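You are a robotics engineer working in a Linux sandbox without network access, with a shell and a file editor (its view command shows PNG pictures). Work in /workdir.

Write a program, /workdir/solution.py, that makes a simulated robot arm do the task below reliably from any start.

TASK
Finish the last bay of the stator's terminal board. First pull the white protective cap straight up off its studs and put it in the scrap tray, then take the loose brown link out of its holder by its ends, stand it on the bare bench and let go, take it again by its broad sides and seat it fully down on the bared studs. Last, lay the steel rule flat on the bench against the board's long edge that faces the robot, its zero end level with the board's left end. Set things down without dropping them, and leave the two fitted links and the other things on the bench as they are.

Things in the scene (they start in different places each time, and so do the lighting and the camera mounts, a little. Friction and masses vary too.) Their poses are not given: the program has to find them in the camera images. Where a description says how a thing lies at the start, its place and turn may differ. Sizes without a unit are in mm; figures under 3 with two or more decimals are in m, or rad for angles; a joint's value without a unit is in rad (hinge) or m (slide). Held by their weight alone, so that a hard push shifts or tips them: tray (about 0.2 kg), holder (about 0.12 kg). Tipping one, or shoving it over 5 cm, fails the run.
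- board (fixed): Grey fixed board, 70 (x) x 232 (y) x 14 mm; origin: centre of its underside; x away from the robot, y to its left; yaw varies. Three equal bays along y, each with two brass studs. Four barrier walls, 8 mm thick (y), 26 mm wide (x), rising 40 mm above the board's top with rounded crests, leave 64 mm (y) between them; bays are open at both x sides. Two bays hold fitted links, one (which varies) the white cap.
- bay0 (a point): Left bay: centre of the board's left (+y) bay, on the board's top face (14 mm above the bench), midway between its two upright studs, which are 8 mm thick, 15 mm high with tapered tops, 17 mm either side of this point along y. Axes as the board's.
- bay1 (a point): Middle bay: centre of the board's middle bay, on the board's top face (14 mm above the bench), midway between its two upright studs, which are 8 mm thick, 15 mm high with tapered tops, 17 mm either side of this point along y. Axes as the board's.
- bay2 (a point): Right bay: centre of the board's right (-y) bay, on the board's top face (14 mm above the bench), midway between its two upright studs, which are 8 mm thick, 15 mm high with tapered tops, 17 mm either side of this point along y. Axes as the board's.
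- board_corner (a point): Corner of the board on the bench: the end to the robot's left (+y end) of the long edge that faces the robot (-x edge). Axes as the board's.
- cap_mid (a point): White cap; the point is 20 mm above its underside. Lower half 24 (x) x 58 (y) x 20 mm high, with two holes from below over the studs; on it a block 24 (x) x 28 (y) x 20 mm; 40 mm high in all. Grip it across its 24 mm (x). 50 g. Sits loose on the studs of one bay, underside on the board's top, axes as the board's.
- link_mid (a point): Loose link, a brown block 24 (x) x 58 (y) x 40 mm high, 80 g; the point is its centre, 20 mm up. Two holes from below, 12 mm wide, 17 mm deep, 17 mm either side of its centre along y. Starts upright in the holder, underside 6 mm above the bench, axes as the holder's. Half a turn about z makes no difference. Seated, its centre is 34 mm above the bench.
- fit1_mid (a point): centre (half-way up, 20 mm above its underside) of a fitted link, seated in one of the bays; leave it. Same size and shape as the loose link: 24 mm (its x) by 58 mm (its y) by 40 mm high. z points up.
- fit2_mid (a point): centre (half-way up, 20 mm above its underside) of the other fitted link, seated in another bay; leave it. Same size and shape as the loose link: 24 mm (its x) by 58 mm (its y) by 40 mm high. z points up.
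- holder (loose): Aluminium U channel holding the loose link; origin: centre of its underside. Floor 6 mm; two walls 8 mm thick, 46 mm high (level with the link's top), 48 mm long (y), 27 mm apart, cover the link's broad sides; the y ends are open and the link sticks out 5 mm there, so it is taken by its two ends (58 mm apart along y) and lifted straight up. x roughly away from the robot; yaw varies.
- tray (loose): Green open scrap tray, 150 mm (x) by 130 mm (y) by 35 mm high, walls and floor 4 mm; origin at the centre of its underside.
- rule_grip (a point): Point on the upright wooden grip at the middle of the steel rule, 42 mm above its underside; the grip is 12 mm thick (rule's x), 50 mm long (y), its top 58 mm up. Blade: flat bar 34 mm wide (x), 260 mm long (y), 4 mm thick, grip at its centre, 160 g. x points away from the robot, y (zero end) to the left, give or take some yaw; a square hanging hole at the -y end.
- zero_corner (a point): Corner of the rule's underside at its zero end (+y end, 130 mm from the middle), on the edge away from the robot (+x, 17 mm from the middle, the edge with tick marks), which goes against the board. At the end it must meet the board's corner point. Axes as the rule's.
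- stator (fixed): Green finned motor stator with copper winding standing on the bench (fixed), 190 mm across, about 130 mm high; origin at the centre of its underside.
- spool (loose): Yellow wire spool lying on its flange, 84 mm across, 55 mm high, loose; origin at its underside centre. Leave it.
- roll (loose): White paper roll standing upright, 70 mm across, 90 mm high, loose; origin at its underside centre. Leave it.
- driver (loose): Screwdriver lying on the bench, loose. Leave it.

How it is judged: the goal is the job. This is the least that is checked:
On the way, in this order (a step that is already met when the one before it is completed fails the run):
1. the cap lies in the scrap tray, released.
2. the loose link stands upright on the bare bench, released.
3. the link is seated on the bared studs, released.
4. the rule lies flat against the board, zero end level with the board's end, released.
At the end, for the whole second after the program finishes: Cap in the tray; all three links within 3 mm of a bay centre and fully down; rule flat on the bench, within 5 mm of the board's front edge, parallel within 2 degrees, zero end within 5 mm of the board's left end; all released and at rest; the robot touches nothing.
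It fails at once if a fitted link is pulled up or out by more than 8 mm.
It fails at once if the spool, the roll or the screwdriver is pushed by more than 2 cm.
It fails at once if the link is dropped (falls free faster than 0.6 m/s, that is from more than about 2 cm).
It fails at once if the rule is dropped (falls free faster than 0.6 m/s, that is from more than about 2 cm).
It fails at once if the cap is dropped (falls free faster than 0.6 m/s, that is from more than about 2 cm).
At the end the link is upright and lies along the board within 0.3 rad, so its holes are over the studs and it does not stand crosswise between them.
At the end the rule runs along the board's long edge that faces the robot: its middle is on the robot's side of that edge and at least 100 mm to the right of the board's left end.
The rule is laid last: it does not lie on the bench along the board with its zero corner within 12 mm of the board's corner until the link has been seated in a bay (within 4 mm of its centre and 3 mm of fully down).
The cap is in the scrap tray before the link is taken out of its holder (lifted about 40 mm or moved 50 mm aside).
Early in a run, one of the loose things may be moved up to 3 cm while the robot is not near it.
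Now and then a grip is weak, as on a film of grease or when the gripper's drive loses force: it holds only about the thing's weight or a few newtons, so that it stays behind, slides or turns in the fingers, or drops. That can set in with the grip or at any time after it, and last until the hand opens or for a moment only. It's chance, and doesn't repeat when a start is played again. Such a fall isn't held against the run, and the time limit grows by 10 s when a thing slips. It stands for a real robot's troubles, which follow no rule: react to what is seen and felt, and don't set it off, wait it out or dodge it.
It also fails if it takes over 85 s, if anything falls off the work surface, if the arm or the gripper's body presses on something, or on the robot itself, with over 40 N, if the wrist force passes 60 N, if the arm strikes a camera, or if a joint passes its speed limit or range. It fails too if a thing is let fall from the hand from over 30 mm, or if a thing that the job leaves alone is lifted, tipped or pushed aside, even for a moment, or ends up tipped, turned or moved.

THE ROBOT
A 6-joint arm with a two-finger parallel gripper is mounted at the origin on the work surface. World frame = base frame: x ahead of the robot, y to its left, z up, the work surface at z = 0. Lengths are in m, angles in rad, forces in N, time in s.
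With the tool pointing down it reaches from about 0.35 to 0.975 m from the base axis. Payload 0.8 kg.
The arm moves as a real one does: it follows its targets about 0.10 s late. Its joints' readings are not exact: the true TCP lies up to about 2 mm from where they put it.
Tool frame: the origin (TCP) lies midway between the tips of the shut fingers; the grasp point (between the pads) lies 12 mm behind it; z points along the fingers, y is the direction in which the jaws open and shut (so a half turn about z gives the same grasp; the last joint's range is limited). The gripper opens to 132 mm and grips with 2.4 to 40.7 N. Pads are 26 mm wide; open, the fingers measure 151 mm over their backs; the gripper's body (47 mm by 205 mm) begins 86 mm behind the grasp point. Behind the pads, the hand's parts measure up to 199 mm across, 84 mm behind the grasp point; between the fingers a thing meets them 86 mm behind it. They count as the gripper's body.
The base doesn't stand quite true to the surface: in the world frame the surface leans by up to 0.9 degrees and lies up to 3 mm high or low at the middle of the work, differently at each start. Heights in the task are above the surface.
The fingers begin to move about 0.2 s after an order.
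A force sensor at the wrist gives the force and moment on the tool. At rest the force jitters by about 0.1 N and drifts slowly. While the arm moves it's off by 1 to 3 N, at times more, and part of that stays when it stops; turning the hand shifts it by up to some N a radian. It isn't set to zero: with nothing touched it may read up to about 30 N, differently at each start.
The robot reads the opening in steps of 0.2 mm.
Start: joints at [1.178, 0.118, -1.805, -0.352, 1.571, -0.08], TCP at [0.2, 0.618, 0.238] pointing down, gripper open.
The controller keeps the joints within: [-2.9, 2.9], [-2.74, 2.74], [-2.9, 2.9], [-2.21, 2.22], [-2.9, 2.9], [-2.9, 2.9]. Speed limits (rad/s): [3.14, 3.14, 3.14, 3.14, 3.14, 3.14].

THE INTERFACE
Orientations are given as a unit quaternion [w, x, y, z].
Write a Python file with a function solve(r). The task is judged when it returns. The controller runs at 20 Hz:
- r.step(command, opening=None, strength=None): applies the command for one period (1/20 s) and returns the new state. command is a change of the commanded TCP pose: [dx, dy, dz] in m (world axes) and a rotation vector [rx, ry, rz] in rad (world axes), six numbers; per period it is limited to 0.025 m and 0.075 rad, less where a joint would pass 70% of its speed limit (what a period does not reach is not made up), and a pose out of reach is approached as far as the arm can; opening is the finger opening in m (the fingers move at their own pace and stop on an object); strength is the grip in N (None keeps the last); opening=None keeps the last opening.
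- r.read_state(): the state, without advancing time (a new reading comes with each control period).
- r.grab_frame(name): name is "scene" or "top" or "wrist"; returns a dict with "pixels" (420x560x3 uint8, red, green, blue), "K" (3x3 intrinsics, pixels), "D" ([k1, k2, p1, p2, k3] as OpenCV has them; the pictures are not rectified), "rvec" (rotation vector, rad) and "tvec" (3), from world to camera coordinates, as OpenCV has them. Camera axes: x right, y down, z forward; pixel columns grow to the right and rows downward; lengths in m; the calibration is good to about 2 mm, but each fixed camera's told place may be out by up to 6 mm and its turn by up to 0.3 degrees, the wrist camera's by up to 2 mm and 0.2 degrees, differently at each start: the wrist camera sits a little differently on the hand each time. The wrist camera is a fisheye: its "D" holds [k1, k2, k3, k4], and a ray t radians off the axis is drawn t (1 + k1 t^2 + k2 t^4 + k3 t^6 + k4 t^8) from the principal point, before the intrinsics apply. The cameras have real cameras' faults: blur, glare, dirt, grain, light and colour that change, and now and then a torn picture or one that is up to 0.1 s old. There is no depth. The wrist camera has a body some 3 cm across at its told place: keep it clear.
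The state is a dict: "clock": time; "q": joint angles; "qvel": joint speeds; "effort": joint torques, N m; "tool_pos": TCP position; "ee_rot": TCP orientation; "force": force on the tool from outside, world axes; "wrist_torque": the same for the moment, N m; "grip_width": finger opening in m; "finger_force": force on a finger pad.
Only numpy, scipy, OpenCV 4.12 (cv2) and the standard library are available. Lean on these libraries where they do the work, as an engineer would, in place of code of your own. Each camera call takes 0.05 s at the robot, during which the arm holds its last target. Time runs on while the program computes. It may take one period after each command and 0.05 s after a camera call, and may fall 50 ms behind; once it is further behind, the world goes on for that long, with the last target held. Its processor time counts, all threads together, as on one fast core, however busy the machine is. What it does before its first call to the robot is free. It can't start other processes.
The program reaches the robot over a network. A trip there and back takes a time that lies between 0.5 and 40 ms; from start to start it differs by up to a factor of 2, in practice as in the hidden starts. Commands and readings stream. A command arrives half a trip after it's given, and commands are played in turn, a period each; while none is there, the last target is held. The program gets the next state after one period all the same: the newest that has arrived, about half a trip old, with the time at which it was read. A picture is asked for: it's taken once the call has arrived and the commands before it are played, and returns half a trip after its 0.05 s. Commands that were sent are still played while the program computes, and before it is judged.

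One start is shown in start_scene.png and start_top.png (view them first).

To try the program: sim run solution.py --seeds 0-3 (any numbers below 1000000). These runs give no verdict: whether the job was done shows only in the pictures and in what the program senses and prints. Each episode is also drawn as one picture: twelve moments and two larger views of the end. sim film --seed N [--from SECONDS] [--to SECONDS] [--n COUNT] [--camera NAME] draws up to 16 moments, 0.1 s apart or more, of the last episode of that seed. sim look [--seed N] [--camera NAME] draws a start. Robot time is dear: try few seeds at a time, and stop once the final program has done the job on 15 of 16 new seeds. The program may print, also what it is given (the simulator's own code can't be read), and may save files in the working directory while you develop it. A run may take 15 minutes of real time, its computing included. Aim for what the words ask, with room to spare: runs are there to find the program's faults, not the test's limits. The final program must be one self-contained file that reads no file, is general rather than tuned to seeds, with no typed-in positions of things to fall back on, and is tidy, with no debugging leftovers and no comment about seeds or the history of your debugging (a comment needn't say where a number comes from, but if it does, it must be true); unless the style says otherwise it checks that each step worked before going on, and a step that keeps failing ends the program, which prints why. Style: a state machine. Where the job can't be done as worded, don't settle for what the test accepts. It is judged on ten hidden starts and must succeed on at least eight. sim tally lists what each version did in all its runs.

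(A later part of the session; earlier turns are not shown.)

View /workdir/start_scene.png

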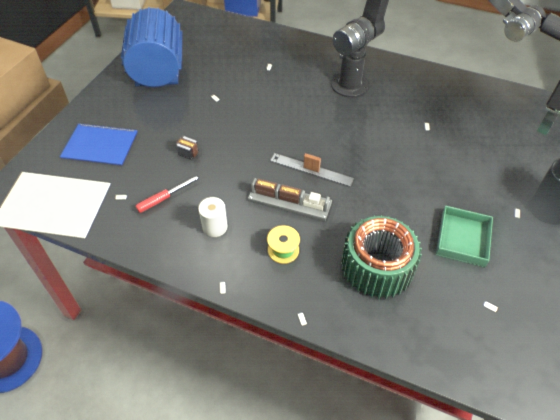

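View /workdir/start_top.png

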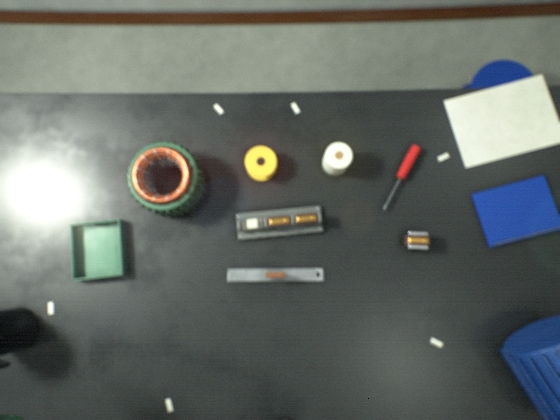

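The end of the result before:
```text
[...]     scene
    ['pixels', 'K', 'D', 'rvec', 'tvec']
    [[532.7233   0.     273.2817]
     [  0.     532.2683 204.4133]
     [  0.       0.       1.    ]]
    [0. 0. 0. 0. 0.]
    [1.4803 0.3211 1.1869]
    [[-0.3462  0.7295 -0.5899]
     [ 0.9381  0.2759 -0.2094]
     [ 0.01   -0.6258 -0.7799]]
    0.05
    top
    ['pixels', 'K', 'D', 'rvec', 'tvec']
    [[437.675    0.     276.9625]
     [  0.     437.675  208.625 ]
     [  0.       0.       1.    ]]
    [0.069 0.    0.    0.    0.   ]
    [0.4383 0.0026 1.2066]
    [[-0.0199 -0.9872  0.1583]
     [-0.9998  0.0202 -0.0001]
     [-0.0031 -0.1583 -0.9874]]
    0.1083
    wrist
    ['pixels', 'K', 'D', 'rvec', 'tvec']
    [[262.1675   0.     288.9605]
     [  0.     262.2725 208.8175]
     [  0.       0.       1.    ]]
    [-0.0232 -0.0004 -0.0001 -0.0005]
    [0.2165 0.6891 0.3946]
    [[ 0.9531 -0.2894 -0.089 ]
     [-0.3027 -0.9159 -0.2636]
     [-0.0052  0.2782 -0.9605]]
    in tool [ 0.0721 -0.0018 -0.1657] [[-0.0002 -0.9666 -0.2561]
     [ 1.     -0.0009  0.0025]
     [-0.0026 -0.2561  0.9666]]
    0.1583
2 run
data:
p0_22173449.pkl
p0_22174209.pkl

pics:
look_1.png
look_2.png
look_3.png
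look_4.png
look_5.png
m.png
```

```bash
cd /workdir; cat > dev/util.py <<'E'
import numpy as np, cv2, pickle, glob
def proj(f,P,fish):
    R=cv2.Rodrigues(np.array(f['rvec'],float))[0]; X=P@R.T+np.array(f['tvec']); K=np.array(f['K']); D=np.array(f['D'])
    if fish:
        r=np.hypot(X[...,0],X[...,1])+1e-12; t=np.arctan2(r,X[...,2]); t2=t*t
        s=t*(1+t2*(D[0]+t2*(D[1]+t2*(D[2]+t2*D[3]))))/r
        x,y=X[...,0]*s,X[...,1]*s
    else:
        x,y=X[...,0]/X[...,2],X[...,1]/X[...,2]; r2=x*x+y*y; s=1+D[0]*r2+D[1]*r2*r2; x,y=x*s,y*s
    return np.stack([K[0,0]*x+K[0,2],K[1,1]*y+K[1,2]],-1)
def ortho(f,z,x0,x1,y0,y1,res):
    xs=np.arange(x1,x0,-res); ys=np.arange(y1,y0,-res)
    X,Y=np.meshgrid(xs,ys,indexing='ij'); P=np.stack([X,Y,X*0+z],-1)
    uv=proj(f,P,len(f['D'])==4).astype(np.float32)
    return cv2.remap(f['pixels'],uv[...,0],uv[...,1],cv2.INTER_CUBIC)
def save(n,im): cv2.imwrite('/workdir/pics/'+n,im[...,::-1])
E
cat > dev/v0.py <<'E'
from util import *
rows=[]
for p in sorted(glob.glob('../data/p0*')):
    d=pickle.load(open(p,'rb')); row=[]
    for n in ('top','scene'):
        im=ortho(d[n],0.03,0.3,0.95,-0.5,0.55,0.00125)
        for x in np.arange(0.3,0.95,0.1):
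            for y in np.arange(-0.5,0.55,0.1): cv2.circle(im,(int((0.55-y)/0.00125),int((0.95-x)/0.00125)),1,(255,0,255) if abs(y)>.01 and abs(x-.5)>.01 else (0,255,255),-1)
        row.append(im)
    rows.append(np.hstack(row))
save('m.png',np.vstack(rows))
E
cd dev; python3 v0.py
```

View /workdir/pics/m.png

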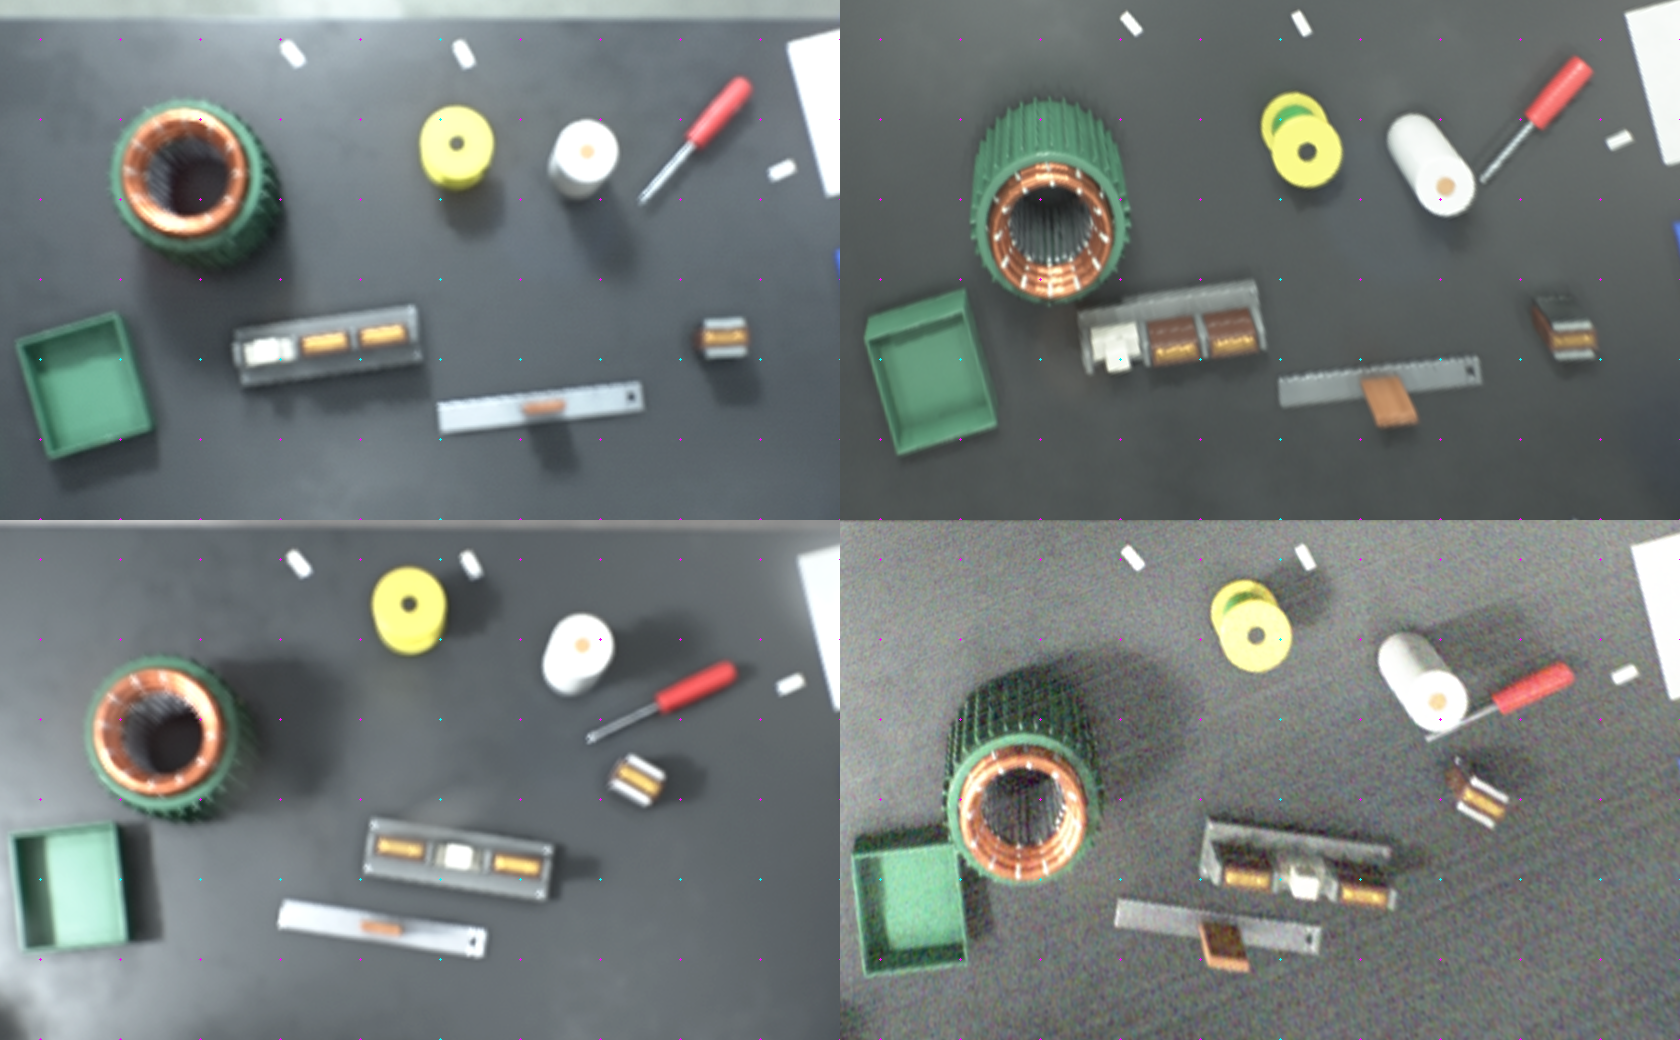

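```bash
cd /workdir; cat > dev/probe1.py <<'E'
import numpy as np, pickle, time
from scipy.spatial.transform import Rotation as Ro
def rot(s):
    q=s['ee_rot']; return Ro.from_quat([q[1],q[2],q[3],q[0]])
def down(yaw): return Ro.from_euler('z',yaw)*Ro.from_euler('x',np.pi)
def solve(r):
    np.set_printoptions(precision=4,suppress=True)
    log=[];fr=[]
    def step(c,**k):
        s=r.step(c,**k); log.append((np.array(c),s)); return s
    def go(p,yaw,**k):
        s=r.read_state(); d=np.array(p)-s['tool_pos']; w=(down(yaw)*rot(s).inv()).as_rotvec()
        n=int(max(np.linalg.norm(d)/0.018,np.linalg.norm(w)/0.065,4)*1.5)+1
        u=np.linspace(0,1,n+1); u=np.diff(u*u*(3-2*u))
        for a in u: step(np.r_[d*a,w*a],**k)
        for i in range(10): s=step(np.zeros(6))
        print(n,'err mm',(s['tool_pos']-p)*1e3,'deg',np.degrees((rot(s)*down(yaw).inv()).as_rotvec()),s['q'],s['force'])
    def grab(n,tag):
        f=r.grab_frame(n); f['state']=r.read_state(); f['tag']=tag; f['name']=n; fr.append(f)
    grab('top','t');grab('scene','s')
    go([0.42,0.35,0.26],0.3);grab('wrist','a')
    go([0.45,0.0,0.26],0);grab('wrist','b')
    go([0.49,0.14,0.14],0);grab('wrist','c')
    go([0.515,0.14,0.14],np.pi/2);grab('wrist','d')
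    for i in range(30): step(np.zeros(6),opening=0.05)
    grab('wrist','d50')
    for i in range(20): step(np.zeros(6),opening=0.024)
    grab('wrist','d24')
    for i in range(20): step(np.zeros(6),opening=0.0)
    grab('wrist','d0');grab('scene','d0')
    go([0.515,0.14,0.14],-np.pi/2+1.2,opening=0.09)
    go([0.515,0.14,0.14],-np.pi/2);grab('wrist','e')
    go([0.44,-0.13,0.14],-np.pi/2);grab('wrist','f')
    go([0.42,-0.13,0.14],0);grab('wrist','g')
    go([0.52,-0.355,0.12],0);grab('wrist','h')
    pickle.dump((fr,log),open('data/p1.pkl','wb'))
E
sim run dev/probe1.py --seeds 1; cat > dev/v1.py <<'E'
from util import *
fr,log=pickle.load(open('../data/p1.pkl','rb'))
im=[f['pixels'] for f in fr[2:]]
print([f['tag'] for f in fr[2:]])
while len(im)%3: im.append(im[0]*0)
save('m.png',np.vstack([np.hstack(im[i:i+3]) for i in range(0,len(im),3)]))
E
cd dev; python3 v1.py
```

View /workdir/pics/m.png

```text
seed 1: ran (23.43 s)
  peaks (forces smoothed over 0.04 s; joint_speed as a share of its limit): {'wrist_N': 2.27, 'joint_speed': 0.42}
  printed:
    30 err mm [2.6363 5.3844 7.8761] deg [ 0.2923 -1.1937 -0.0205] [ 0.6085 -0.1455 -2.0053 -0.309   1.5631  0.3087] [  1.423  -11.0769  -5.4341]
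    30 err mm [ 0.068  -2.8914 -1.6771] deg [ 0.0425  0.2459 -0.3264] [-0.1219 -0.3988 -2.2066 -0.2326  1.571  -0.1162] [  1.8177 -11.4257  -5.0779]
    16 err mm [1.4678 2.361  2.5275] deg [ 0.1221 -0.2713  0.2424] [ 0.1799 -0.0948 -2.2544 -0.5938  1.5721  0.1757] [  1.7162 -11.5155  -5.1893]
    37 err mm [-0.6003 -1.0694 -0.9723] deg [-0.0749  0.0738 -0.0792] [ 0.1669 -0.0346 -2.2047 -0.5979  1.5697 -1.4025] [  2.1883 -11.5226  -5.0865]
    45 err mm [-0.222   0.2208 -0.4539] deg [-0.0432  0.0731 -0.0532] [ 0.1689 -0.0338 -2.2026 -0.5967  1.5703  0.5406] [  1.6723 -11.4172  -5.2393]
    28 err mm [0.278  0.3315 0.1233] deg [-0.0288  0.0189  0.1023] [ 0.1689 -0.0338 -2.2016 -0.5966  1.5704  1.7379] [  1.6288 -11.086   -5.0858]
    24 err mm [-0.4646 -2.12    1.7353] deg [-0.2996 -0.0973 -0.1184] [-0.403  -0.2343 -2.3703 -0.5688  1.5666  1.1698] [  1.8302 -10.8846  -4.9596]
    37 err mm [ 0.2645  1.4731 -1.1922] deg [-0.0693  0.3041  0.1978] [-0.4132 -0.2832 -2.4098 -0.5514  1.5675 -0.4167] [  1.8626 -11.4627  -5.4307]
    21 err mm [-0.9839 -0.5513 -0.1536] deg [-0.0529  0.0831 -0.1729] [-0.6825  0.2106 -1.9864 -0.6257  1.5692 -0.6794] [  1.8701 -11.3837  -5.2219]
seed 1 drawn, picture: /workdir/pics/film_3_1.png
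1 run
['a', 'b', 'c', 'd', 'd50', 'd24', 'd0', 'd0', 'e', 'f', 'g', 'h']
```

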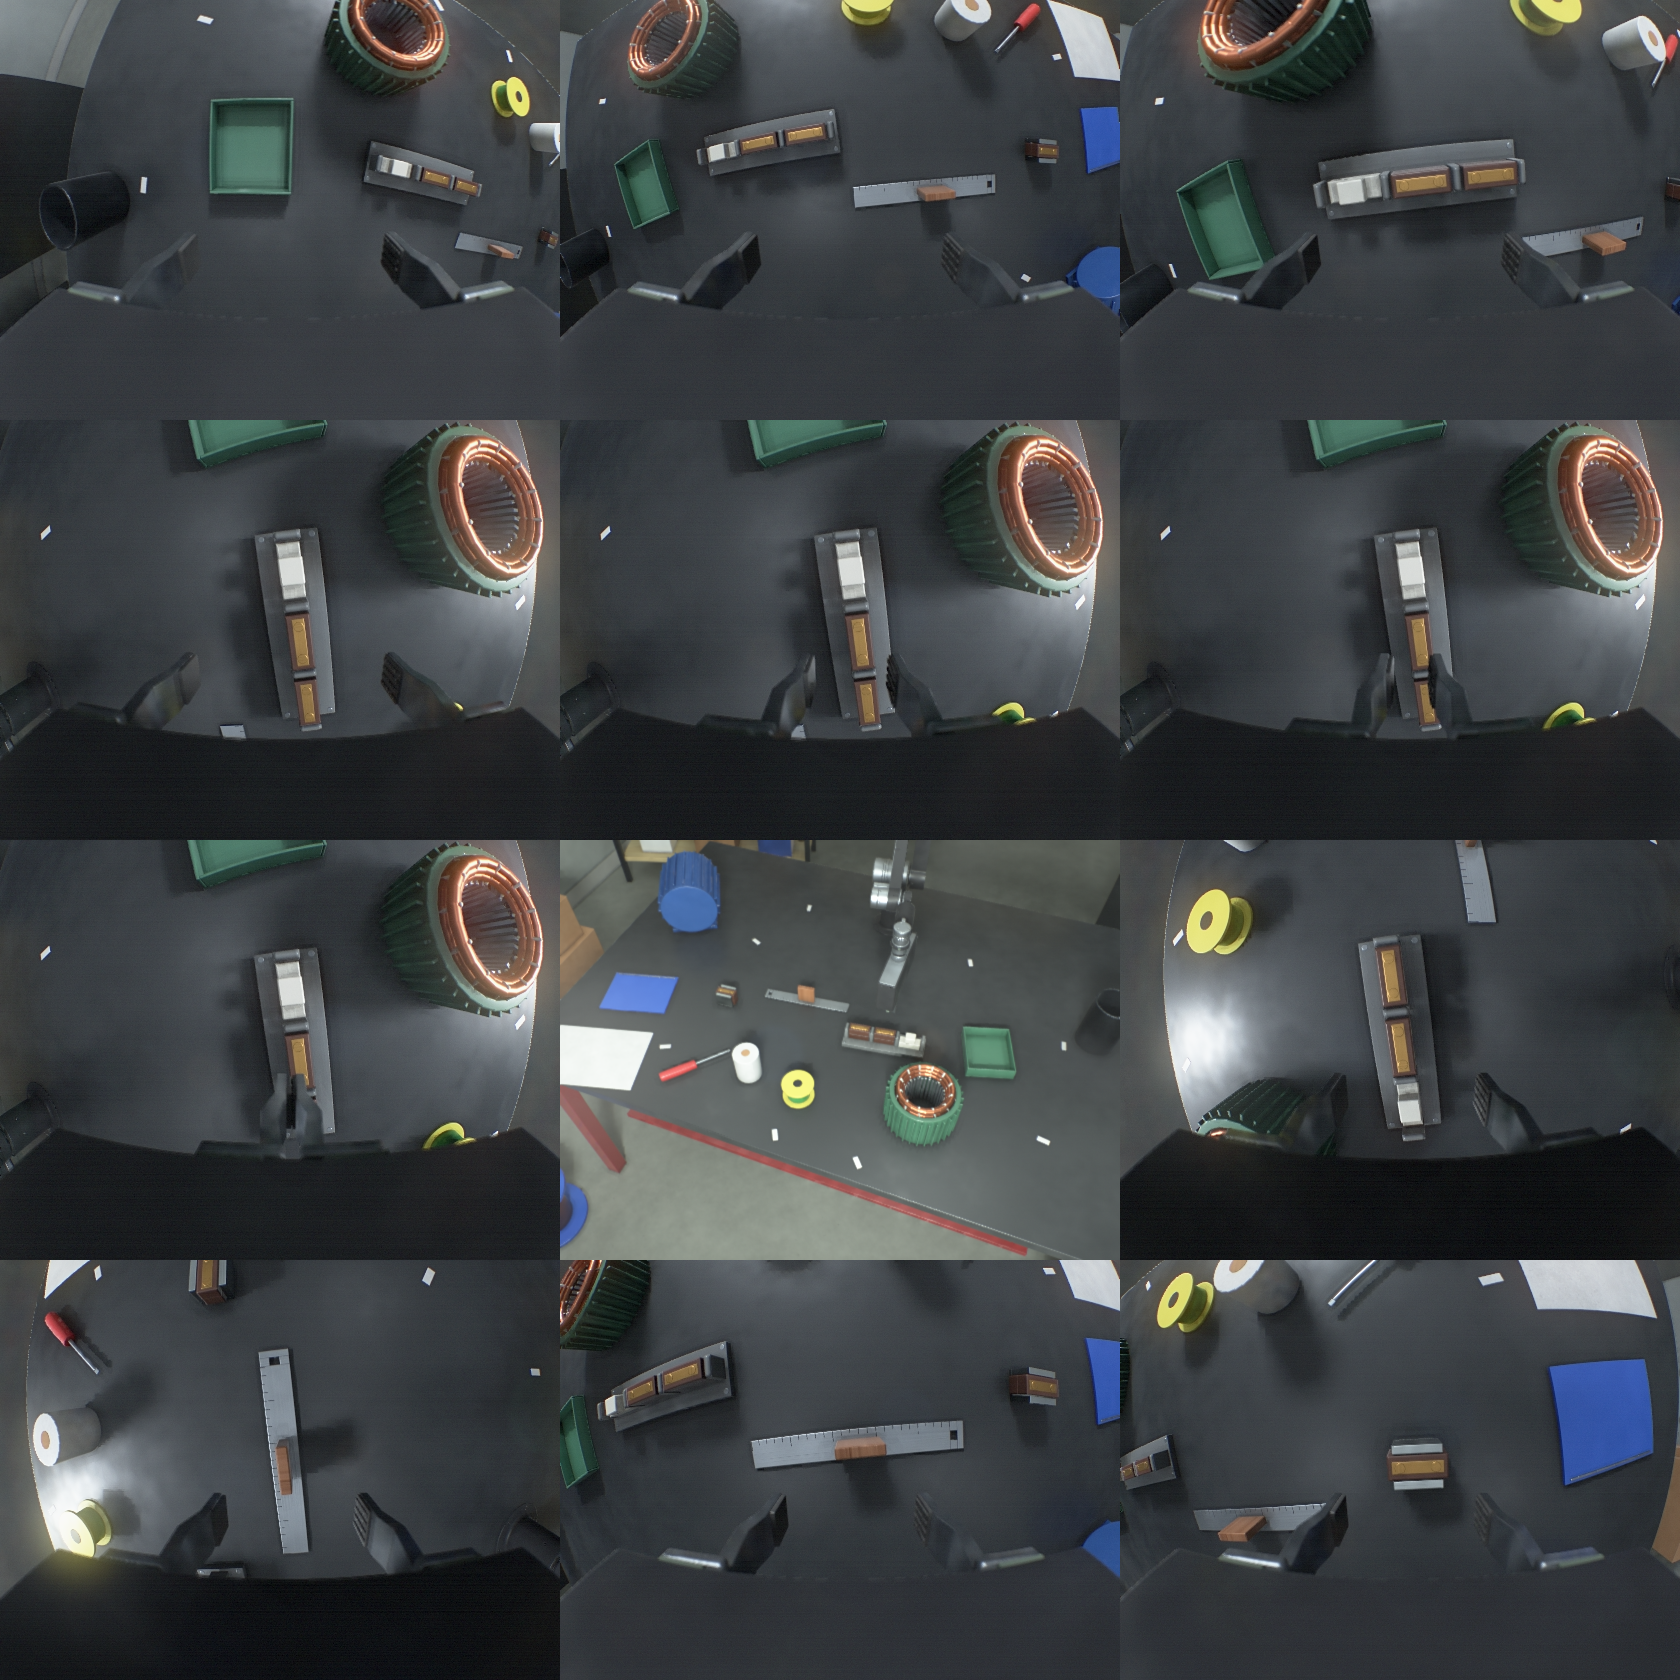

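```bash
cd /workdir/dev; cat > v2.py <<'E'
from util import *
fr,log=pickle.load(open('../data/p1.pkl','rb'))
F={f['tag']:f for f in fr if f['name']=='wrist'}
a=[ortho(F[t],0.054,0.46,0.59,0.0,0.28,0.00033) for t in 'cde']
b=[ortho(F['h'],0.046,0.46,0.59,-0.495,-0.215,0.00033),ortho(F['g'],0.004,0.38,0.51,-0.27,0.01,0.00033),ortho(F['f'],0.004,0.38,0.51,-0.27,0.01,0.00033)]
save('m.png',np.vstack([np.hstack([x[:393,:848],y[:393,:848]]) for x,y in zip(a,b)]))
from scipy.spatial.transform import Rotation as Ro
np.set_printoptions(precision=2,suppress=True,linewidth=200)
c=np.cumsum([l[0][:3] for l in log],0)
for i,(cm,s) in enumerate(log[:225]):
    if i<125 or i>150: print(i,'%.3f'%s['clock'],c[i]*1e3,(s['tool_pos']-log[0][1]['tool_pos']-c[i])*1e3,s['force'],'%.1f'%(s['grip_width']*1e3),s['finger_force'])
E
python3 v2.py
```

View /workdir/pics/m.png

```text
0 0.158 [ 0.73 -0.87  0.1 ] [-0.73  0.87 -0.1 ] [  1.93 -11.41  -5.52] 132.4 0.0
1 0.208 [ 2.87 -3.39  0.38] [-2.91  4.14  0.6 ] [  2.13 -11.43  -5.25] 132.4 0.0
2 0.258 [ 6.31 -7.46  0.83] [-5.56  8.63  1.38] [  1.78 -10.57  -5.79] 132.4 0.0
3 0.308 [ 10.95 -12.95   1.43] [-6.66 12.11  2.57] [  1.53 -10.58  -5.27] 132.4 0.0
4 0.358 [ 16.7  -19.73   2.18] [-6.81 15.81  5.18] [  1.17 -11.07  -4.97] 132.4 0.0
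5 0.408 [ 23.44 -27.71   3.07] [-7.45 18.53  7.22] [  1.95 -11.03  -3.85] 132.4 0.0
6 0.458 [ 31.09 -36.75   4.07] [-8.72 20.09  7.59] [  1.19 -10.84  -4.67] 132.4 0.0
7 0.508 [ 39.54 -46.73   5.17] [-9.68 20.82  6.99] [ 1.39 -9.87 -4.04] 132.4 0.0
8 0.558 [ 48.69 -57.55   6.37] [-10.45  21.86   6.61] [  3.06 -10.11  -4.14] 132.4 0.0
9 0.608 [ 58.44 -69.07   7.65] [-11.27  23.34   6.87] [  1.44 -10.17  -5.83] 132.4 0.0
10 0.658 [ 68.7  -81.19   8.99] [-11.88  24.79   7.37] [  1.94 -11.21  -6.05] 132.4 0.0
11 0.708 [ 79.35 -93.78  10.38] [-12.29  25.87   7.72] [  2.16 -11.13  -7.  ] 132.4 0.0
12 0.758 [  90.3  -106.72   11.82] [-12.73  26.54   7.79] [  2.11 -10.49  -7.15] 132.4 0.0
13 0.808 [ 101.46 -119.91   13.28] [-13.11  26.98   7.73] [  1.98 -11.78  -4.83] 132.4 0.0
14 0.858 [ 112.71 -133.21   14.75] [-13.28  27.24   7.75] [  0.98 -11.26  -6.57] 132.4 0.0
15 0.908 [ 123.97 -146.51   16.22] [-13.24  27.32   7.87] [  1.35 -10.28  -6.38] 132.4 0.0
16 0.958 [ 135.12 -159.69   17.68] [-13.07  27.19   8.02] [  3.4  -11.78  -6.24] 132.4 0.0
17 1.008 [ 146.07 -172.64   19.11] [-12.75  26.84   8.14] [  1.21 -12.14  -4.2 ] 132.4 0.0
18 1.058 [ 156.73 -185.23   20.51] [-12.25  26.25   8.25] [  0.08 -12.28  -4.1 ] 132.4 0.0
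19 1.108 [ 166.98 -197.35   21.85] [-11.6   25.45   8.37] [  0.69 -11.25  -5.94] 132.4 0.0
20 1.158 [ 176.73 -208.87   23.13] [-10.77  24.44   8.53] [  0.41 -12.6   -7.18] 132.4 0.0
21 1.208 [ 185.88 -219.68   24.32] [-9.76 23.2   8.7 ] [  2.11 -11.2   -6.73] 132.4 0.0
22 1.258 [ 194.33 -229.67   25.43] [-8.42 21.61  8.88] [  1.89 -10.6   -5.5 ] 132.4 0.0
23 1.308 [ 201.98 -238.71   26.43] [-6.66 19.52  9.07] [  1.08 -11.14  -3.47] 132.4 0.0
24 1.358 [ 208.73 -246.68   27.31] [-4.36 16.82  9.28] [  2.84 -11.59  -4.44] 132.4 0.0
25 1.408 [ 214.47 -253.47   28.06] [-1.45 13.35  9.51] [  2.93 -11.13  -5.36] 132.4 0.0
26 1.458 [ 219.11 -258.96   28.67] [2.29 8.83 9.77] [  3.3  -10.53  -6.33] 132.4 0.0
27 1.508 [ 222.55 -263.02   29.12] [ 6.28  3.24 10.03] [  2.91 -13.13  -4.78] 132.4 0.0
28 1.558 [ 224.69 -265.55   29.4 ] [5.61 4.28 9.95] [  1.84 -11.42  -5.09] 132.4 0.0
29 1.608 [ 225.42 -266.42   29.5 ] [6.49 2.92 9.96] [  1.17 -10.35  -5.94] 132.4 0.0
30 1.658 [ 225.42 -266.42   29.5 ] [ 8.53  0.32 10.07] [  1.67 -10.69  -5.64] 132.4 0.0
31 1.708 [ 225.42 -266.42   29.5 ] [ 9.96 -1.83 10.15] [  2.38 -12.48  -5.14] 132.4 0.0
32 1.758 [ 225.42 -266.42   29.5 ] [8.29 0.17 9.73] [  1.37 -11.63  -5.12] 132.4 0.0
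33 1.808 [ 225.42 -266.42   29.5 ] [6.19 2.4  9.11] [  1.24 -10.62  -4.7 ] 132.4 0.0
34 1.858 [ 225.42 -266.42   29.5 ] [5.74 2.53 8.8 ] [  1.8  -11.42  -4.46] 132.4 0.0
35 1.908 [ 225.42 -266.42   29.5 ] [5.42 2.8  8.83] [  2.18 -11.49  -4.83] 132.4 0.0
36 1.958 [ 225.42 -266.42   29.5 ] [4.49 3.98 8.86] [  1.91 -11.64  -5.23] 132.4 0.0
37 2.008 [ 225.42 -266.42   29.5 ] [3.27 5.56 8.78] [  2.02 -11.68  -5.35] 132.4 0.0
38 2.058 [ 225.42 -266.42   29.5 ] [2.27 6.69 8.68] [  1.19 -11.    -5.2 ] 132.4 0.0
39 2.108 [ 225.42 -266.42   29.5 ] [2.91 5.88 8.66] [  1.42 -11.08  -5.43] 132.4 0.0
40 2.208 [ 225.51 -267.57   29.47] [5.11 3.87 8.76] [  2.23 -11.75  -5.33] 132.4 0.0
41 2.258 [ 225.75 -270.92   29.4 ] [3.94 8.14 8.85] [  2.84 -10.8   -5.1 ] 132.4 0.0
42 2.308 [ 226.15 -276.31   29.28] [ 1.88 14.01  8.9 ] [  1.73 -10.05  -4.75] 132.4 0.0
43 2.358 [ 226.68 -283.58   29.11] [ 2.19 16.53  8.94] [  1.5  -10.52  -4.75] 132.4 0.0
44 2.408 [ 227.34 -292.58   28.91] [ 3.02 18.41  9.02] [  2.3  -11.9   -4.59] 132.4 0.0
45 2.458 [ 228.11 -303.16   28.67] [ 2.77 21.39  9.09] [  1.7  -10.85  -5.24] 132.4 0.0
46 2.508 [ 228.99 -315.14   28.4 ] [ 2.98 23.51  9.2 ] [ 1.52 -9.74 -4.45] 132.4 0.0
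47 2.558 [ 229.96 -328.38   28.11] [ 3.46 25.08  9.38] [  1.99 -10.18  -6.43] 132.4 0.0
48 2.608 [ 231.01 -342.72   27.79] [ 3.46 27.11  9.56] [  1.57 -10.7   -3.59] 132.4 0.0
49 2.658 [ 232.13 -358.01   27.44] [ 3.41 28.92  9.7 ] [  2.19 -10.75  -3.19] 132.4 0.0
50 2.708 [ 233.31 -374.07   27.08] [ 3.52 30.2   9.84] [  2.15 -13.11  -4.61] 132.4 0.0
51 2.758 [ 234.53 -390.77   26.71] [ 3.5  31.47  9.97] [  0.79 -11.61  -2.88] 132.4 0.0
52 2.808 [ 235.79 -407.94   26.33] [ 3.49 32.45 10.08] [  1.2  -11.55  -3.82] 132.4 0.0
53 2.858 [ 237.07 -425.42   25.93] [ 3.53 33.07 10.18] [  2.8  -10.76  -5.96] 132.4 0.0
54 2.908 [ 238.36 -443.05   25.54] [ 3.55 33.49 10.26] [  1.38 -11.86  -5.43] 132.4 0.0
55 2.958 [ 239.65 -460.69   25.14] [ 3.57 33.65 10.33] [ -0.24 -12.08  -5.2 ] 132.4 0.0
56 3.008 [ 240.93 -478.17   24.75] [ 3.6  33.49 10.38] [  0.37 -11.25  -5.64] 132.4 0.0
57 3.058 [ 242.19 -495.34   24.37] [ 3.64 33.08 10.41] [  1.03 -12.65  -6.46] 132.4 0.0
58 3.108 [ 243.41 -512.03   23.99] [ 3.69 32.38 10.43] [  2.41 -12.75  -5.48] 132.4 0.0
59 3.158 [ 244.59 -528.1    23.63] [ 3.77 31.22 10.43] [  2.72 -12.18  -5.03] 132.4 0.0
60 3.208 [ 245.71 -543.38   23.29] [ 3.9  29.35 10.41] [  3.06 -11.94  -7.71] 132.4 0.0
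61 3.258 [ 246.76 -557.72   22.97] [ 4.04 26.63 10.39] [  2.54 -10.63  -6.16] 132.4 0.0
62 3.308 [ 247.73 -570.97   22.67] [ 4.12 24.05 10.35] [  1.31 -10.7   -5.58] 132.4 0.0
63 3.358 [ 248.6  -582.95   22.4 ] [ 4.27 21.63 10.29] [ -0.13 -11.74  -5.61] 132.4 0.0
64 3.408 [ 249.38 -593.52   22.17] [ 4.42 17.43 10.23] [  2.78 -12.02  -4.92] 132.4 0.0
65 3.458 [ 250.04 -602.52   21.97] [ 4.52 11.81 10.16] [  1.69 -12.53  -4.6 ] 132.4 0.0
66 3.508 [ 250.57 -609.8    21.8 ] [ 4.22  9.01 10.23] [  0.48 -12.55  -4.92] 132.4 0.0
67 3.558 [ 250.97 -615.19   21.68] [ 4.55  9.99 10.44] [  1.52 -11.14  -5.79] 132.4 0.0
68 3.608 [ 251.21 -618.54   21.61] [ 4.16  4.99 10.53] [  1.85 -11.5   -6.74] 132.4 0.0
69 3.658 [ 251.29 -619.69   21.58] [ 3.76 -1.71 10.46] [  1.29 -13.49  -5.79] 132.4 0.0
70 3.708 [ 251.29 -619.69   21.58] [ 4.18 -1.38 10.14] [  1.93 -11.69  -5.31] 132.4 0.0
71 3.758 [ 251.29 -619.69   21.58] [ 4.23 -0.    9.53] [  2.02 -11.28  -5.56] 132.4 0.0
72 3.808 [ 251.29 -619.69   21.58] [4.37 0.56 9.03] [  1.74 -11.34  -5.36] 132.4 0.0
73 3.858 [ 251.29 -619.69   21.58] [4.49 0.52 8.72] [  1.65 -11.26  -5.37] 132.4 0.0
74 3.908 [ 251.29 -619.69   21.58] [4.55 0.42 8.35] [  1.31 -11.41  -5.2 ] 132.4 0.0
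75 3.958 [ 251.29 -619.69   21.58] [4.43 0.1  7.87] [  1.44 -11.34  -5.72] 132.4 0.0
76 4.008 [ 251.29 -619.69   21.58] [ 4.39 -0.18  7.55] [  1.51 -11.23  -5.49] 132.4 0.0
77 4.058 [ 251.29 -619.69   21.58] [ 4.44 -0.18  7.42] [  1.87 -11.37  -5.09] 132.4 0.0
78 4.108 [ 251.29 -619.69   21.58] [4.51 0.46 7.24] [  1.94 -11.25  -5.25] 132.4 0.0
79 4.158 [ 251.29 -619.69   21.58] [4.47 0.88 7.02] [  1.82 -11.43  -5.08] 132.4 0.0
80 4.258 [ 251.74 -618.09   20.25] [4.17 0.12 8.25] [  1.7  -11.83  -5.12] 132.4 0.0
81 4.308 [ 253.01 -613.57   16.5 ] [ 3.16 -3.9  11.68] [  1.75 -12.2   -5.17] 132.4 0.0
82 4.358 [ 254.98 -606.54   10.67] [ 2.87 -8.45 16.66] [  2.11 -12.76  -3.94] 132.4 0.0
83 4.408 [ 257.53 -597.43    3.11] [  3.9  -11.81  23.03] [  1.13 -11.81  -3.26] 132.4 0.0
84 4.458 [ 260.54 -586.65   -5.84] [  4.73 -15.32  28.54] [  1.66 -12.01  -3.58] 132.4 0.0
85 4.508 [ 263.91 -574.62  -15.83] [  4.1  -17.89  30.9 ] [  1.75 -11.21  -3.52] 132.4 0.0
86 4.558 [ 267.52 -561.75  -26.51] [  2.87 -19.53  31.38] [  2.49 -12.27  -3.76] 132.4 0.0
87 4.608 [ 271.23 -548.46  -37.53] [  2.33 -20.62  31.87] [  2.98 -12.19  -4.27] 132.4 0.0
88 4.658 [ 274.95 -535.18  -48.56] [  2.5  -20.91  32.5 ] [  3.33 -12.64  -5.17] 132.4 0.0
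89 4.708 [ 278.56 -522.31  -59.24] [  2.73 -20.36  32.41] [  3.06 -13.86  -5.32] 132.4 0.0
90 4.758 [ 281.93 -510.28  -69.23] [  2.76 -19.02  31.26] [  2.41 -12.71  -5.27] 132.4 0.0
91 4.808 [ 284.94 -499.5   -78.18] [  2.78 -16.45  29.38] [  1.71 -11.48  -4.78] 132.4 0.0
92 4.858 [ 287.49 -490.38  -85.74] [  2.92 -12.46  27.05] [  2.37 -10.5   -5.22] 132.4 0.0
93 4.908 [ 289.46 -483.36  -91.57] [ 3.01 -6.67 24.18] [  1.93 -11.68  -5.77] 132.4 0.0
94 4.958 [ 290.73 -478.84  -95.32] [ 2.38  2.39 20.34] [ -0.14 -11.14  -5.43] 132.4 0.0
95 5.008 [ 291.17 -477.24  -96.65] [ 3.02  4.71 15.22] [  1.46 -11.09  -5.27] 132.4 0.0
96 5.058 [ 291.17 -477.24  -96.65] [ 3.76  5.82 11.19] [  0.89 -11.41  -6.06] 132.4 0.0
97 5.108 [ 291.17 -477.24  -96.65] [ 4.7   7.72 10.29] [  1.71 -11.23  -5.56] 132.4 0.0
98 5.158 [ 291.17 -477.24  -96.65] [ 5.75  9.76 10.97] [  1.84 -11.39  -4.81] 132.4 0.0
99 5.208 [ 291.17 -477.24  -96.65] [ 6.24  8.08 11.1 ] [  1.82 -11.26  -4.97] 132.4 0.0
100 5.258 [ 291.17 -477.24  -96.65] [ 6.13  6.26 10.47] [  1.68 -10.86  -6.36] 132.4 0.0
101 5.308 [ 291.17 -477.24  -96.65] [ 6.37  5.04 10.49] [  1.35 -11.72  -5.27] 132.4 0.0
102 5.358 [ 291.17 -477.24  -96.65] [ 6.82  5.16 10.87] [  1.81 -11.62  -4.92] 132.4 0.0
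103 5.408 [ 291.17 -477.24  -96.65] [ 6.7   4.91 10.61] [  1.57 -11.55  -5.37] 132.4 0.0
104 5.458 [ 291.17 -477.24  -96.65] [6.22 4.32 9.91] [  1.65 -11.57  -5.22] 132.4 0.0
105 5.508 [ 291.17 -477.24  -96.65] [5.99 3.68 9.46] [  1.72 -11.52  -5.19] 132.4 0.0
106 5.608 [ 291.22 -477.24  -96.66] [6.05 2.99 9.35] [  1.69 -11.28  -5.13] 132.4 0.0
107 5.658 [ 291.37 -477.25  -96.67] [5.84 2.74 9.22] [  1.72 -11.45  -5.18] 132.4 0.0
108 5.708 [ 291.61 -477.27  -96.7 ] [5.58 2.54 9.15] [  1.42 -11.53  -5.7 ] 132.4 0.0
109 5.758 [ 291.94 -477.3   -96.73] [5.45 2.45 9.23] [  1.47 -11.18  -5.17] 132.4 0.0
110 5.808 [ 292.34 -477.33  -96.77] [5.12 2.38 9.  ] [  1.49 -11.57  -5.18] 132.4 0.0
111 5.858 [ 292.83 -477.37  -96.82] [4.41 2.15 8.34] [  1.83 -11.63  -5.02] 132.4 0.0
112 5.908 [ 293.38 -477.42  -96.88] [3.8  2.06 7.78] [  1.07 -10.82  -5.62] 132.4 0.0
113 5.958 [ 293.99 -477.47  -96.95] [3.33 1.98 7.38] [  1.13 -11.56  -5.62] 132.4 0.0
114 6.008 [ 294.67 -477.53  -97.02] [2.61 1.84 6.72] [  1.51 -11.51  -4.61] 132.4 0.0
115 6.058 [ 295.39 -477.59  -97.09] [1.67 1.71 5.8 ] [  2.08 -12.05  -4.21] 132.4 0.0
116 6.108 [ 296.17 -477.65  -97.17] [0.84 1.58 4.97] [  1.66 -10.55  -5.1 ] 132.4 0.0
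117 6.158 [ 296.98 -477.72  -97.26] [0.13 1.46 4.25] [  2.49 -11.11  -5.44] 132.4 0.0
118 6.208 [ 297.83 -477.79  -97.35] [-0.76  1.33  3.35] [  1.58 -11.05  -4.56] 132.4 0.0
119 6.258 [ 298.71 -477.86  -97.44] [-1.64  1.22  2.45] [  2.02 -10.91  -4.4 ] 132.4 0.0
120 6.308 [ 299.62 -477.93  -97.53] [-1.92  1.19  2.2 ] [  1.89 -11.57  -5.72] 132.4 0.0
121 6.358 [ 300.55 -478.01  -97.63] [-1.81  1.25  2.38] [  1.55 -11.05  -5.53] 132.4 0.0
122 6.408 [ 301.49 -478.09  -97.73] [-1.69  1.29  2.55] [  2.22 -10.74  -4.29] 132.4 0.0
123 6.458 [ 302.44 -478.17  -97.83] [-1.73  1.32  2.55] [  1.98 -11.62  -5.73] 132.4 0.0
124 6.508 [ 303.39 -478.24  -97.93] [-1.81  1.34  2.49] [  2.05 -11.98  -5.34] 132.4 0.0
151 7.858 [ 314.65 -479.17  -99.1 ] [5.29 2.15 8.24] [  2.09 -11.39  -5.27] 132.4 0.0
152 7.908 [ 314.65 -479.17  -99.1 ] [5.45 2.18 8.42] [  2.19 -11.52  -5.09] 132.4 0.0
153 8.017 [ 314.65 -479.17  -99.1 ] [5.64 2.19 8.62] [  2.13 -11.4   -4.98] 132.4 0.0
154 8.067 [ 314.65 -479.17  -99.1 ] [5.7  2.2  8.69] [  2.08 -11.26  -5.21] 132.4 0.0
155 8.117 [ 314.65 -479.17  -99.1 ] [5.74 2.2  8.74] [  2.16 -11.47  -5.06] 132.4 0.0
156 8.167 [ 314.65 -479.17  -99.1 ] [5.77 2.2  8.78] [  2.22 -11.48  -5.17] 132.4 0.0
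157 8.217 [ 314.65 -479.17  -99.1 ] [5.79 2.21 8.8 ] [  2.2  -11.37  -5.27] 127.9 0.0
158 8.267 [ 314.65 -479.17  -99.1 ] [5.81 2.2  8.82] [  2.14 -11.48  -5.26] 119.6 0.0
159 8.317 [ 314.65 -479.17  -99.1 ] [5.82 2.2  8.83] [  2.07 -11.51  -5.19] 109.9 0.0
160 8.367 [ 314.65 -479.17  -99.1 ] [5.83 2.21 8.84] [  2.08 -11.49  -5.05] 99.9 0.0
161 8.417 [ 314.65 -479.17  -99.1 ] [5.84 2.2  8.85] [  2.19 -11.5   -5.05] 89.8 0.0
162 8.467 [ 314.65 -479.17  -99.1 ] [5.88 2.21 8.83] [  2.21 -11.53  -5.15] 79.4 0.0
163 8.517 [ 314.65 -479.17  -99.1 ] [5.87 2.25 8.68] [  2.02 -11.41  -5.04] 69.1 0.0
164 8.567 [ 314.65 -479.17  -99.1 ] [5.79 2.2  8.52] [  2.05 -11.45  -5.26] 58.9 0.0
165 8.617 [ 314.65 -479.17  -99.1 ] [5.81 2.23 8.51] [  2.14 -11.37  -5.24] 53.2 0.0
166 8.667 [ 314.65 -479.17  -99.1 ] [5.87 2.23 8.55] [  2.04 -11.37  -5.11] 51.0 0.0
167 8.717 [ 314.65 -479.17  -99.1 ] [5.83 2.23 8.51] [  2.06 -11.48  -5.22] 50.4 0.0
168 8.767 [ 314.65 -479.17  -99.1 ] [5.79 2.23 8.45] [  2.2  -11.53  -5.13] 50.0 0.0
169 8.817 [ 314.65 -479.17  -99.1 ] [5.82 2.21 8.47] [  2.1  -11.61  -5.08] 50.0 0.0
170 8.867 [ 314.65 -479.17  -99.1 ] [5.85 2.24 8.51] [  2.02 -11.49  -5.02] 50.0 0.0
171 8.917 [ 314.65 -479.17  -99.1 ] [5.82 2.24 8.48] [  1.91 -11.38  -5.18] 50.0 0.0
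172 8.967 [ 314.65 -479.17  -99.1 ] [5.8  2.21 8.45] [  2.1  -11.5   -5.11] 50.0 0.0
173 9.017 [ 314.65 -479.17  -99.1 ] [5.82 2.24 8.48] [  2.08 -11.48  -5.23] 50.0 0.0
174 9.067 [ 314.65 -479.17  -99.1 ] [5.85 2.24 8.51] [  2.05 -11.37  -5.14] 50.0 0.0
175 9.117 [ 314.65 -479.17  -99.1 ] [5.82 2.21 8.47] [  2.09 -11.5   -5.09] 50.0 0.0
176 9.167 [ 314.65 -479.17  -99.1 ] [5.8  2.24 8.46] [  2.02 -11.55  -5.17] 50.0 0.0
177 9.217 [ 314.65 -479.17  -99.1 ] [5.83 2.23 8.49] [  2.19 -11.46  -5.02] 50.0 0.0
178 9.267 [ 314.65 -479.17  -99.1 ] [5.84 2.22 8.5 ] [  2.19 -11.38  -5.11] 50.0 0.0
179 9.317 [ 314.65 -479.17  -99.1 ] [5.81 2.24 8.47] [  2.08 -11.37  -5.22] 50.0 0.0
180 9.367 [ 314.65 -479.17  -99.1 ] [5.81 2.22 8.46] [  2.14 -11.52  -5.08] 50.0 0.0
181 9.417 [ 314.65 -479.17  -99.1 ] [5.84 2.23 8.49] [  2.08 -11.37  -5.13] 50.0 0.0
182 9.467 [ 314.65 -479.17  -99.1 ] [5.84 2.25 8.5 ] [  2.13 -11.37  -5.11] 50.0 0.0
183 9.567 [ 314.65 -479.17  -99.1 ] [5.81 2.23 8.47] [  2.17 -11.46  -5.07] 50.0 0.0
184 9.617 [ 314.65 -479.17  -99.1 ] [5.84 2.24 8.49] [  2.1  -11.36  -5.04] 50.0 0.0
185 9.667 [ 314.65 -479.17  -99.1 ] [5.83 2.22 8.49] [  2.18 -11.42  -5.13] 50.0 0.0
186 9.717 [ 314.65 -479.17  -99.1 ] [5.81 2.23 8.46] [  2.2  -11.46  -5.08] 50.0 0.0
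187 9.767 [ 314.65 -479.17  -99.1 ] [5.82 2.23 8.47] [  2.19 -11.42  -4.98] 45.5 0.0
188 9.817 [ 314.65 -479.17  -99.1 ] [5.84 2.22 8.5 ] [  2.16 -11.42  -5.02] 37.2 0.0
189 9.867 [ 314.65 -479.17  -99.1 ] [5.83 2.24 8.48] [  2.15 -11.48  -5.07] 29.2 0.0
190 9.917 [ 314.65 -479.17  -99.1 ] [5.81 2.23 8.46] [  2.01 -11.48  -5.15] 25.8 0.0
191 9.967 [ 314.65 -479.17  -99.1 ] [5.82 2.22 8.48] [  2.02 -11.45  -5.17] 24.6 0.0
192 10.017 [ 314.65 -479.17  -99.1 ] [5.84 2.24 8.49] [  2.07 -11.33  -5.2 ] 24.2 0.0
193 10.067 [ 314.65 -479.17  -99.1 ] [5.82 2.23 8.48] [  2.14 -11.36  -5.18] 24.0 0.0
194 10.117 [ 314.65 -479.17  -99.1 ] [5.81 2.22 8.47] [  2.08 -11.48  -5.19] 24.0 0.0
195 10.167 [ 314.65 -479.17  -99.1 ] [5.83 2.24 8.48] [  2.06 -11.38  -4.94] 24.0 0.0
196 10.217 [ 314.65 -479.17  -99.1 ] [5.84 2.23 8.49] [  2.22 -11.46  -5.14] 24.0 0.0
197 10.267 [ 314.65 -479.17  -99.1 ] [5.82 2.23 8.47] [  2.21 -11.47  -5.1 ] 24.0 0.0
198 10.317 [ 314.65 -479.17  -99.1 ] [5.81 2.24 8.47] [  2.14 -11.5   -5.1 ] 24.0 0.0
199 10.367 [ 314.65 -479.17  -99.1 ] [5.83 2.23 8.48] [  2.1  -11.48  -5.14] 24.0 0.0
200 10.417 [ 314.65 -479.17  -99.1 ] [5.83 2.23 8.49] [  2.15 -11.37  -5.16] 24.0 0.0
201 10.467 [ 314.65 -479.17  -99.1 ] [5.82 2.23 8.47] [  2.13 -11.47  -5.14] 24.0 0.0
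202 10.517 [ 314.65 -479.17  -99.1 ] [5.82 2.22 8.47] [  2.17 -11.54  -5.06] 24.0 0.0
203 10.617 [ 314.65 -479.17  -99.1 ] [5.83 2.23 8.48] [  2.25 -11.35  -5.12] 24.0 0.0
204 10.667 [ 314.65 -479.17  -99.1 ] [5.82 2.22 8.47] [  2.1  -11.4   -5.05] 24.0 0.0
205 10.717 [ 314.65 -479.17  -99.1 ] [5.82 2.23 8.48] [  2.05 -11.46  -5.1 ] 24.0 0.0
206 10.767 [ 314.65 -479.17  -99.1 ] [5.83 2.23 8.48] [  2.17 -11.48  -5.15] 24.0 0.0
207 10.817 [ 314.65 -479.17  -99.1 ] [5.83 2.22 8.48] [  2.12 -11.37  -5.12] 19.5 0.0
208 10.867 [ 314.65 -479.17  -99.1 ] [5.82 2.24 8.47] [  2.06 -11.41  -5.17] 11.2 0.0
209 10.917 [ 314.65 -479.17  -99.1 ] [5.82 2.23 8.48] [  2.19 -11.41  -5.11] 4.1 0.0
210 10.967 [ 314.65 -479.17  -99.1 ] [5.83 2.23 8.49] [  2.18 -11.42  -5.06] 1.4 0.0
211 11.017 [ 314.65 -479.17  -99.1 ] [5.82 2.23 8.48] [  2.15 -11.42  -5.07] 0.6 0.0
212 11.067 [ 314.65 -479.17  -99.1 ] [5.82 2.23 8.47] [  2.15 -11.42  -5.07] 0.4 0.0
213 11.117 [ 314.65 -479.17  -99.1 ] [5.82 2.23 8.48] [  2.21 -11.47  -5.07] 0.4 0.0
214 11.167 [ 314.65 -479.17  -99.1 ] [5.83 2.24 8.49] [  2.31 -11.52  -5.1 ] 0.4 0.0
215 11.217 [ 314.65 -479.17  -99.1 ] [5.82 2.23 8.48] [  2.24 -11.37  -4.98] 0.4 0.0
216 11.267 [ 314.65 -479.17  -99.1 ] [5.82 2.23 8.47] [  2.2  -11.44  -5.2 ] 0.4 0.0
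217 11.317 [ 314.65 -479.17  -99.1 ] [5.82 2.23 8.48] [  2.21 -11.37  -5.05] 0.4 0.0
218 11.367 [ 314.65 -479.17  -99.1 ] [5.83 2.23 8.49] [  2.25 -11.44  -5.12] 0.4 0.0
219 11.417 [ 314.65 -479.17  -99.1 ] [5.82 2.23 8.48] [  2.19 -11.45  -5.17] 0.4 0.0
220 11.467 [ 314.65 -479.17  -99.1 ] [5.82 2.23 8.47] [  2.3  -11.47  -5.19] 0.4 0.0
221 11.517 [ 314.65 -479.17  -99.1 ] [5.83 2.23 8.48] [  2.24 -11.54  -5.08] 0.4 0.0
222 11.567 [ 314.65 -479.17  -99.1 ] [5.83 2.23 8.48] [  2.17 -11.5   -5.26] 0.4 0.0
223 11.725 [ 314.65 -479.17  -99.1 ] [5.83 2.23 8.48] [  2.13 -11.63  -5.06] 0.4 0.0
224 11.775 [ 314.65 -479.16  -99.1 ] [5.82 2.22 8.48] [  2.28 -11.39  -5.19] 0.4 0.0
```

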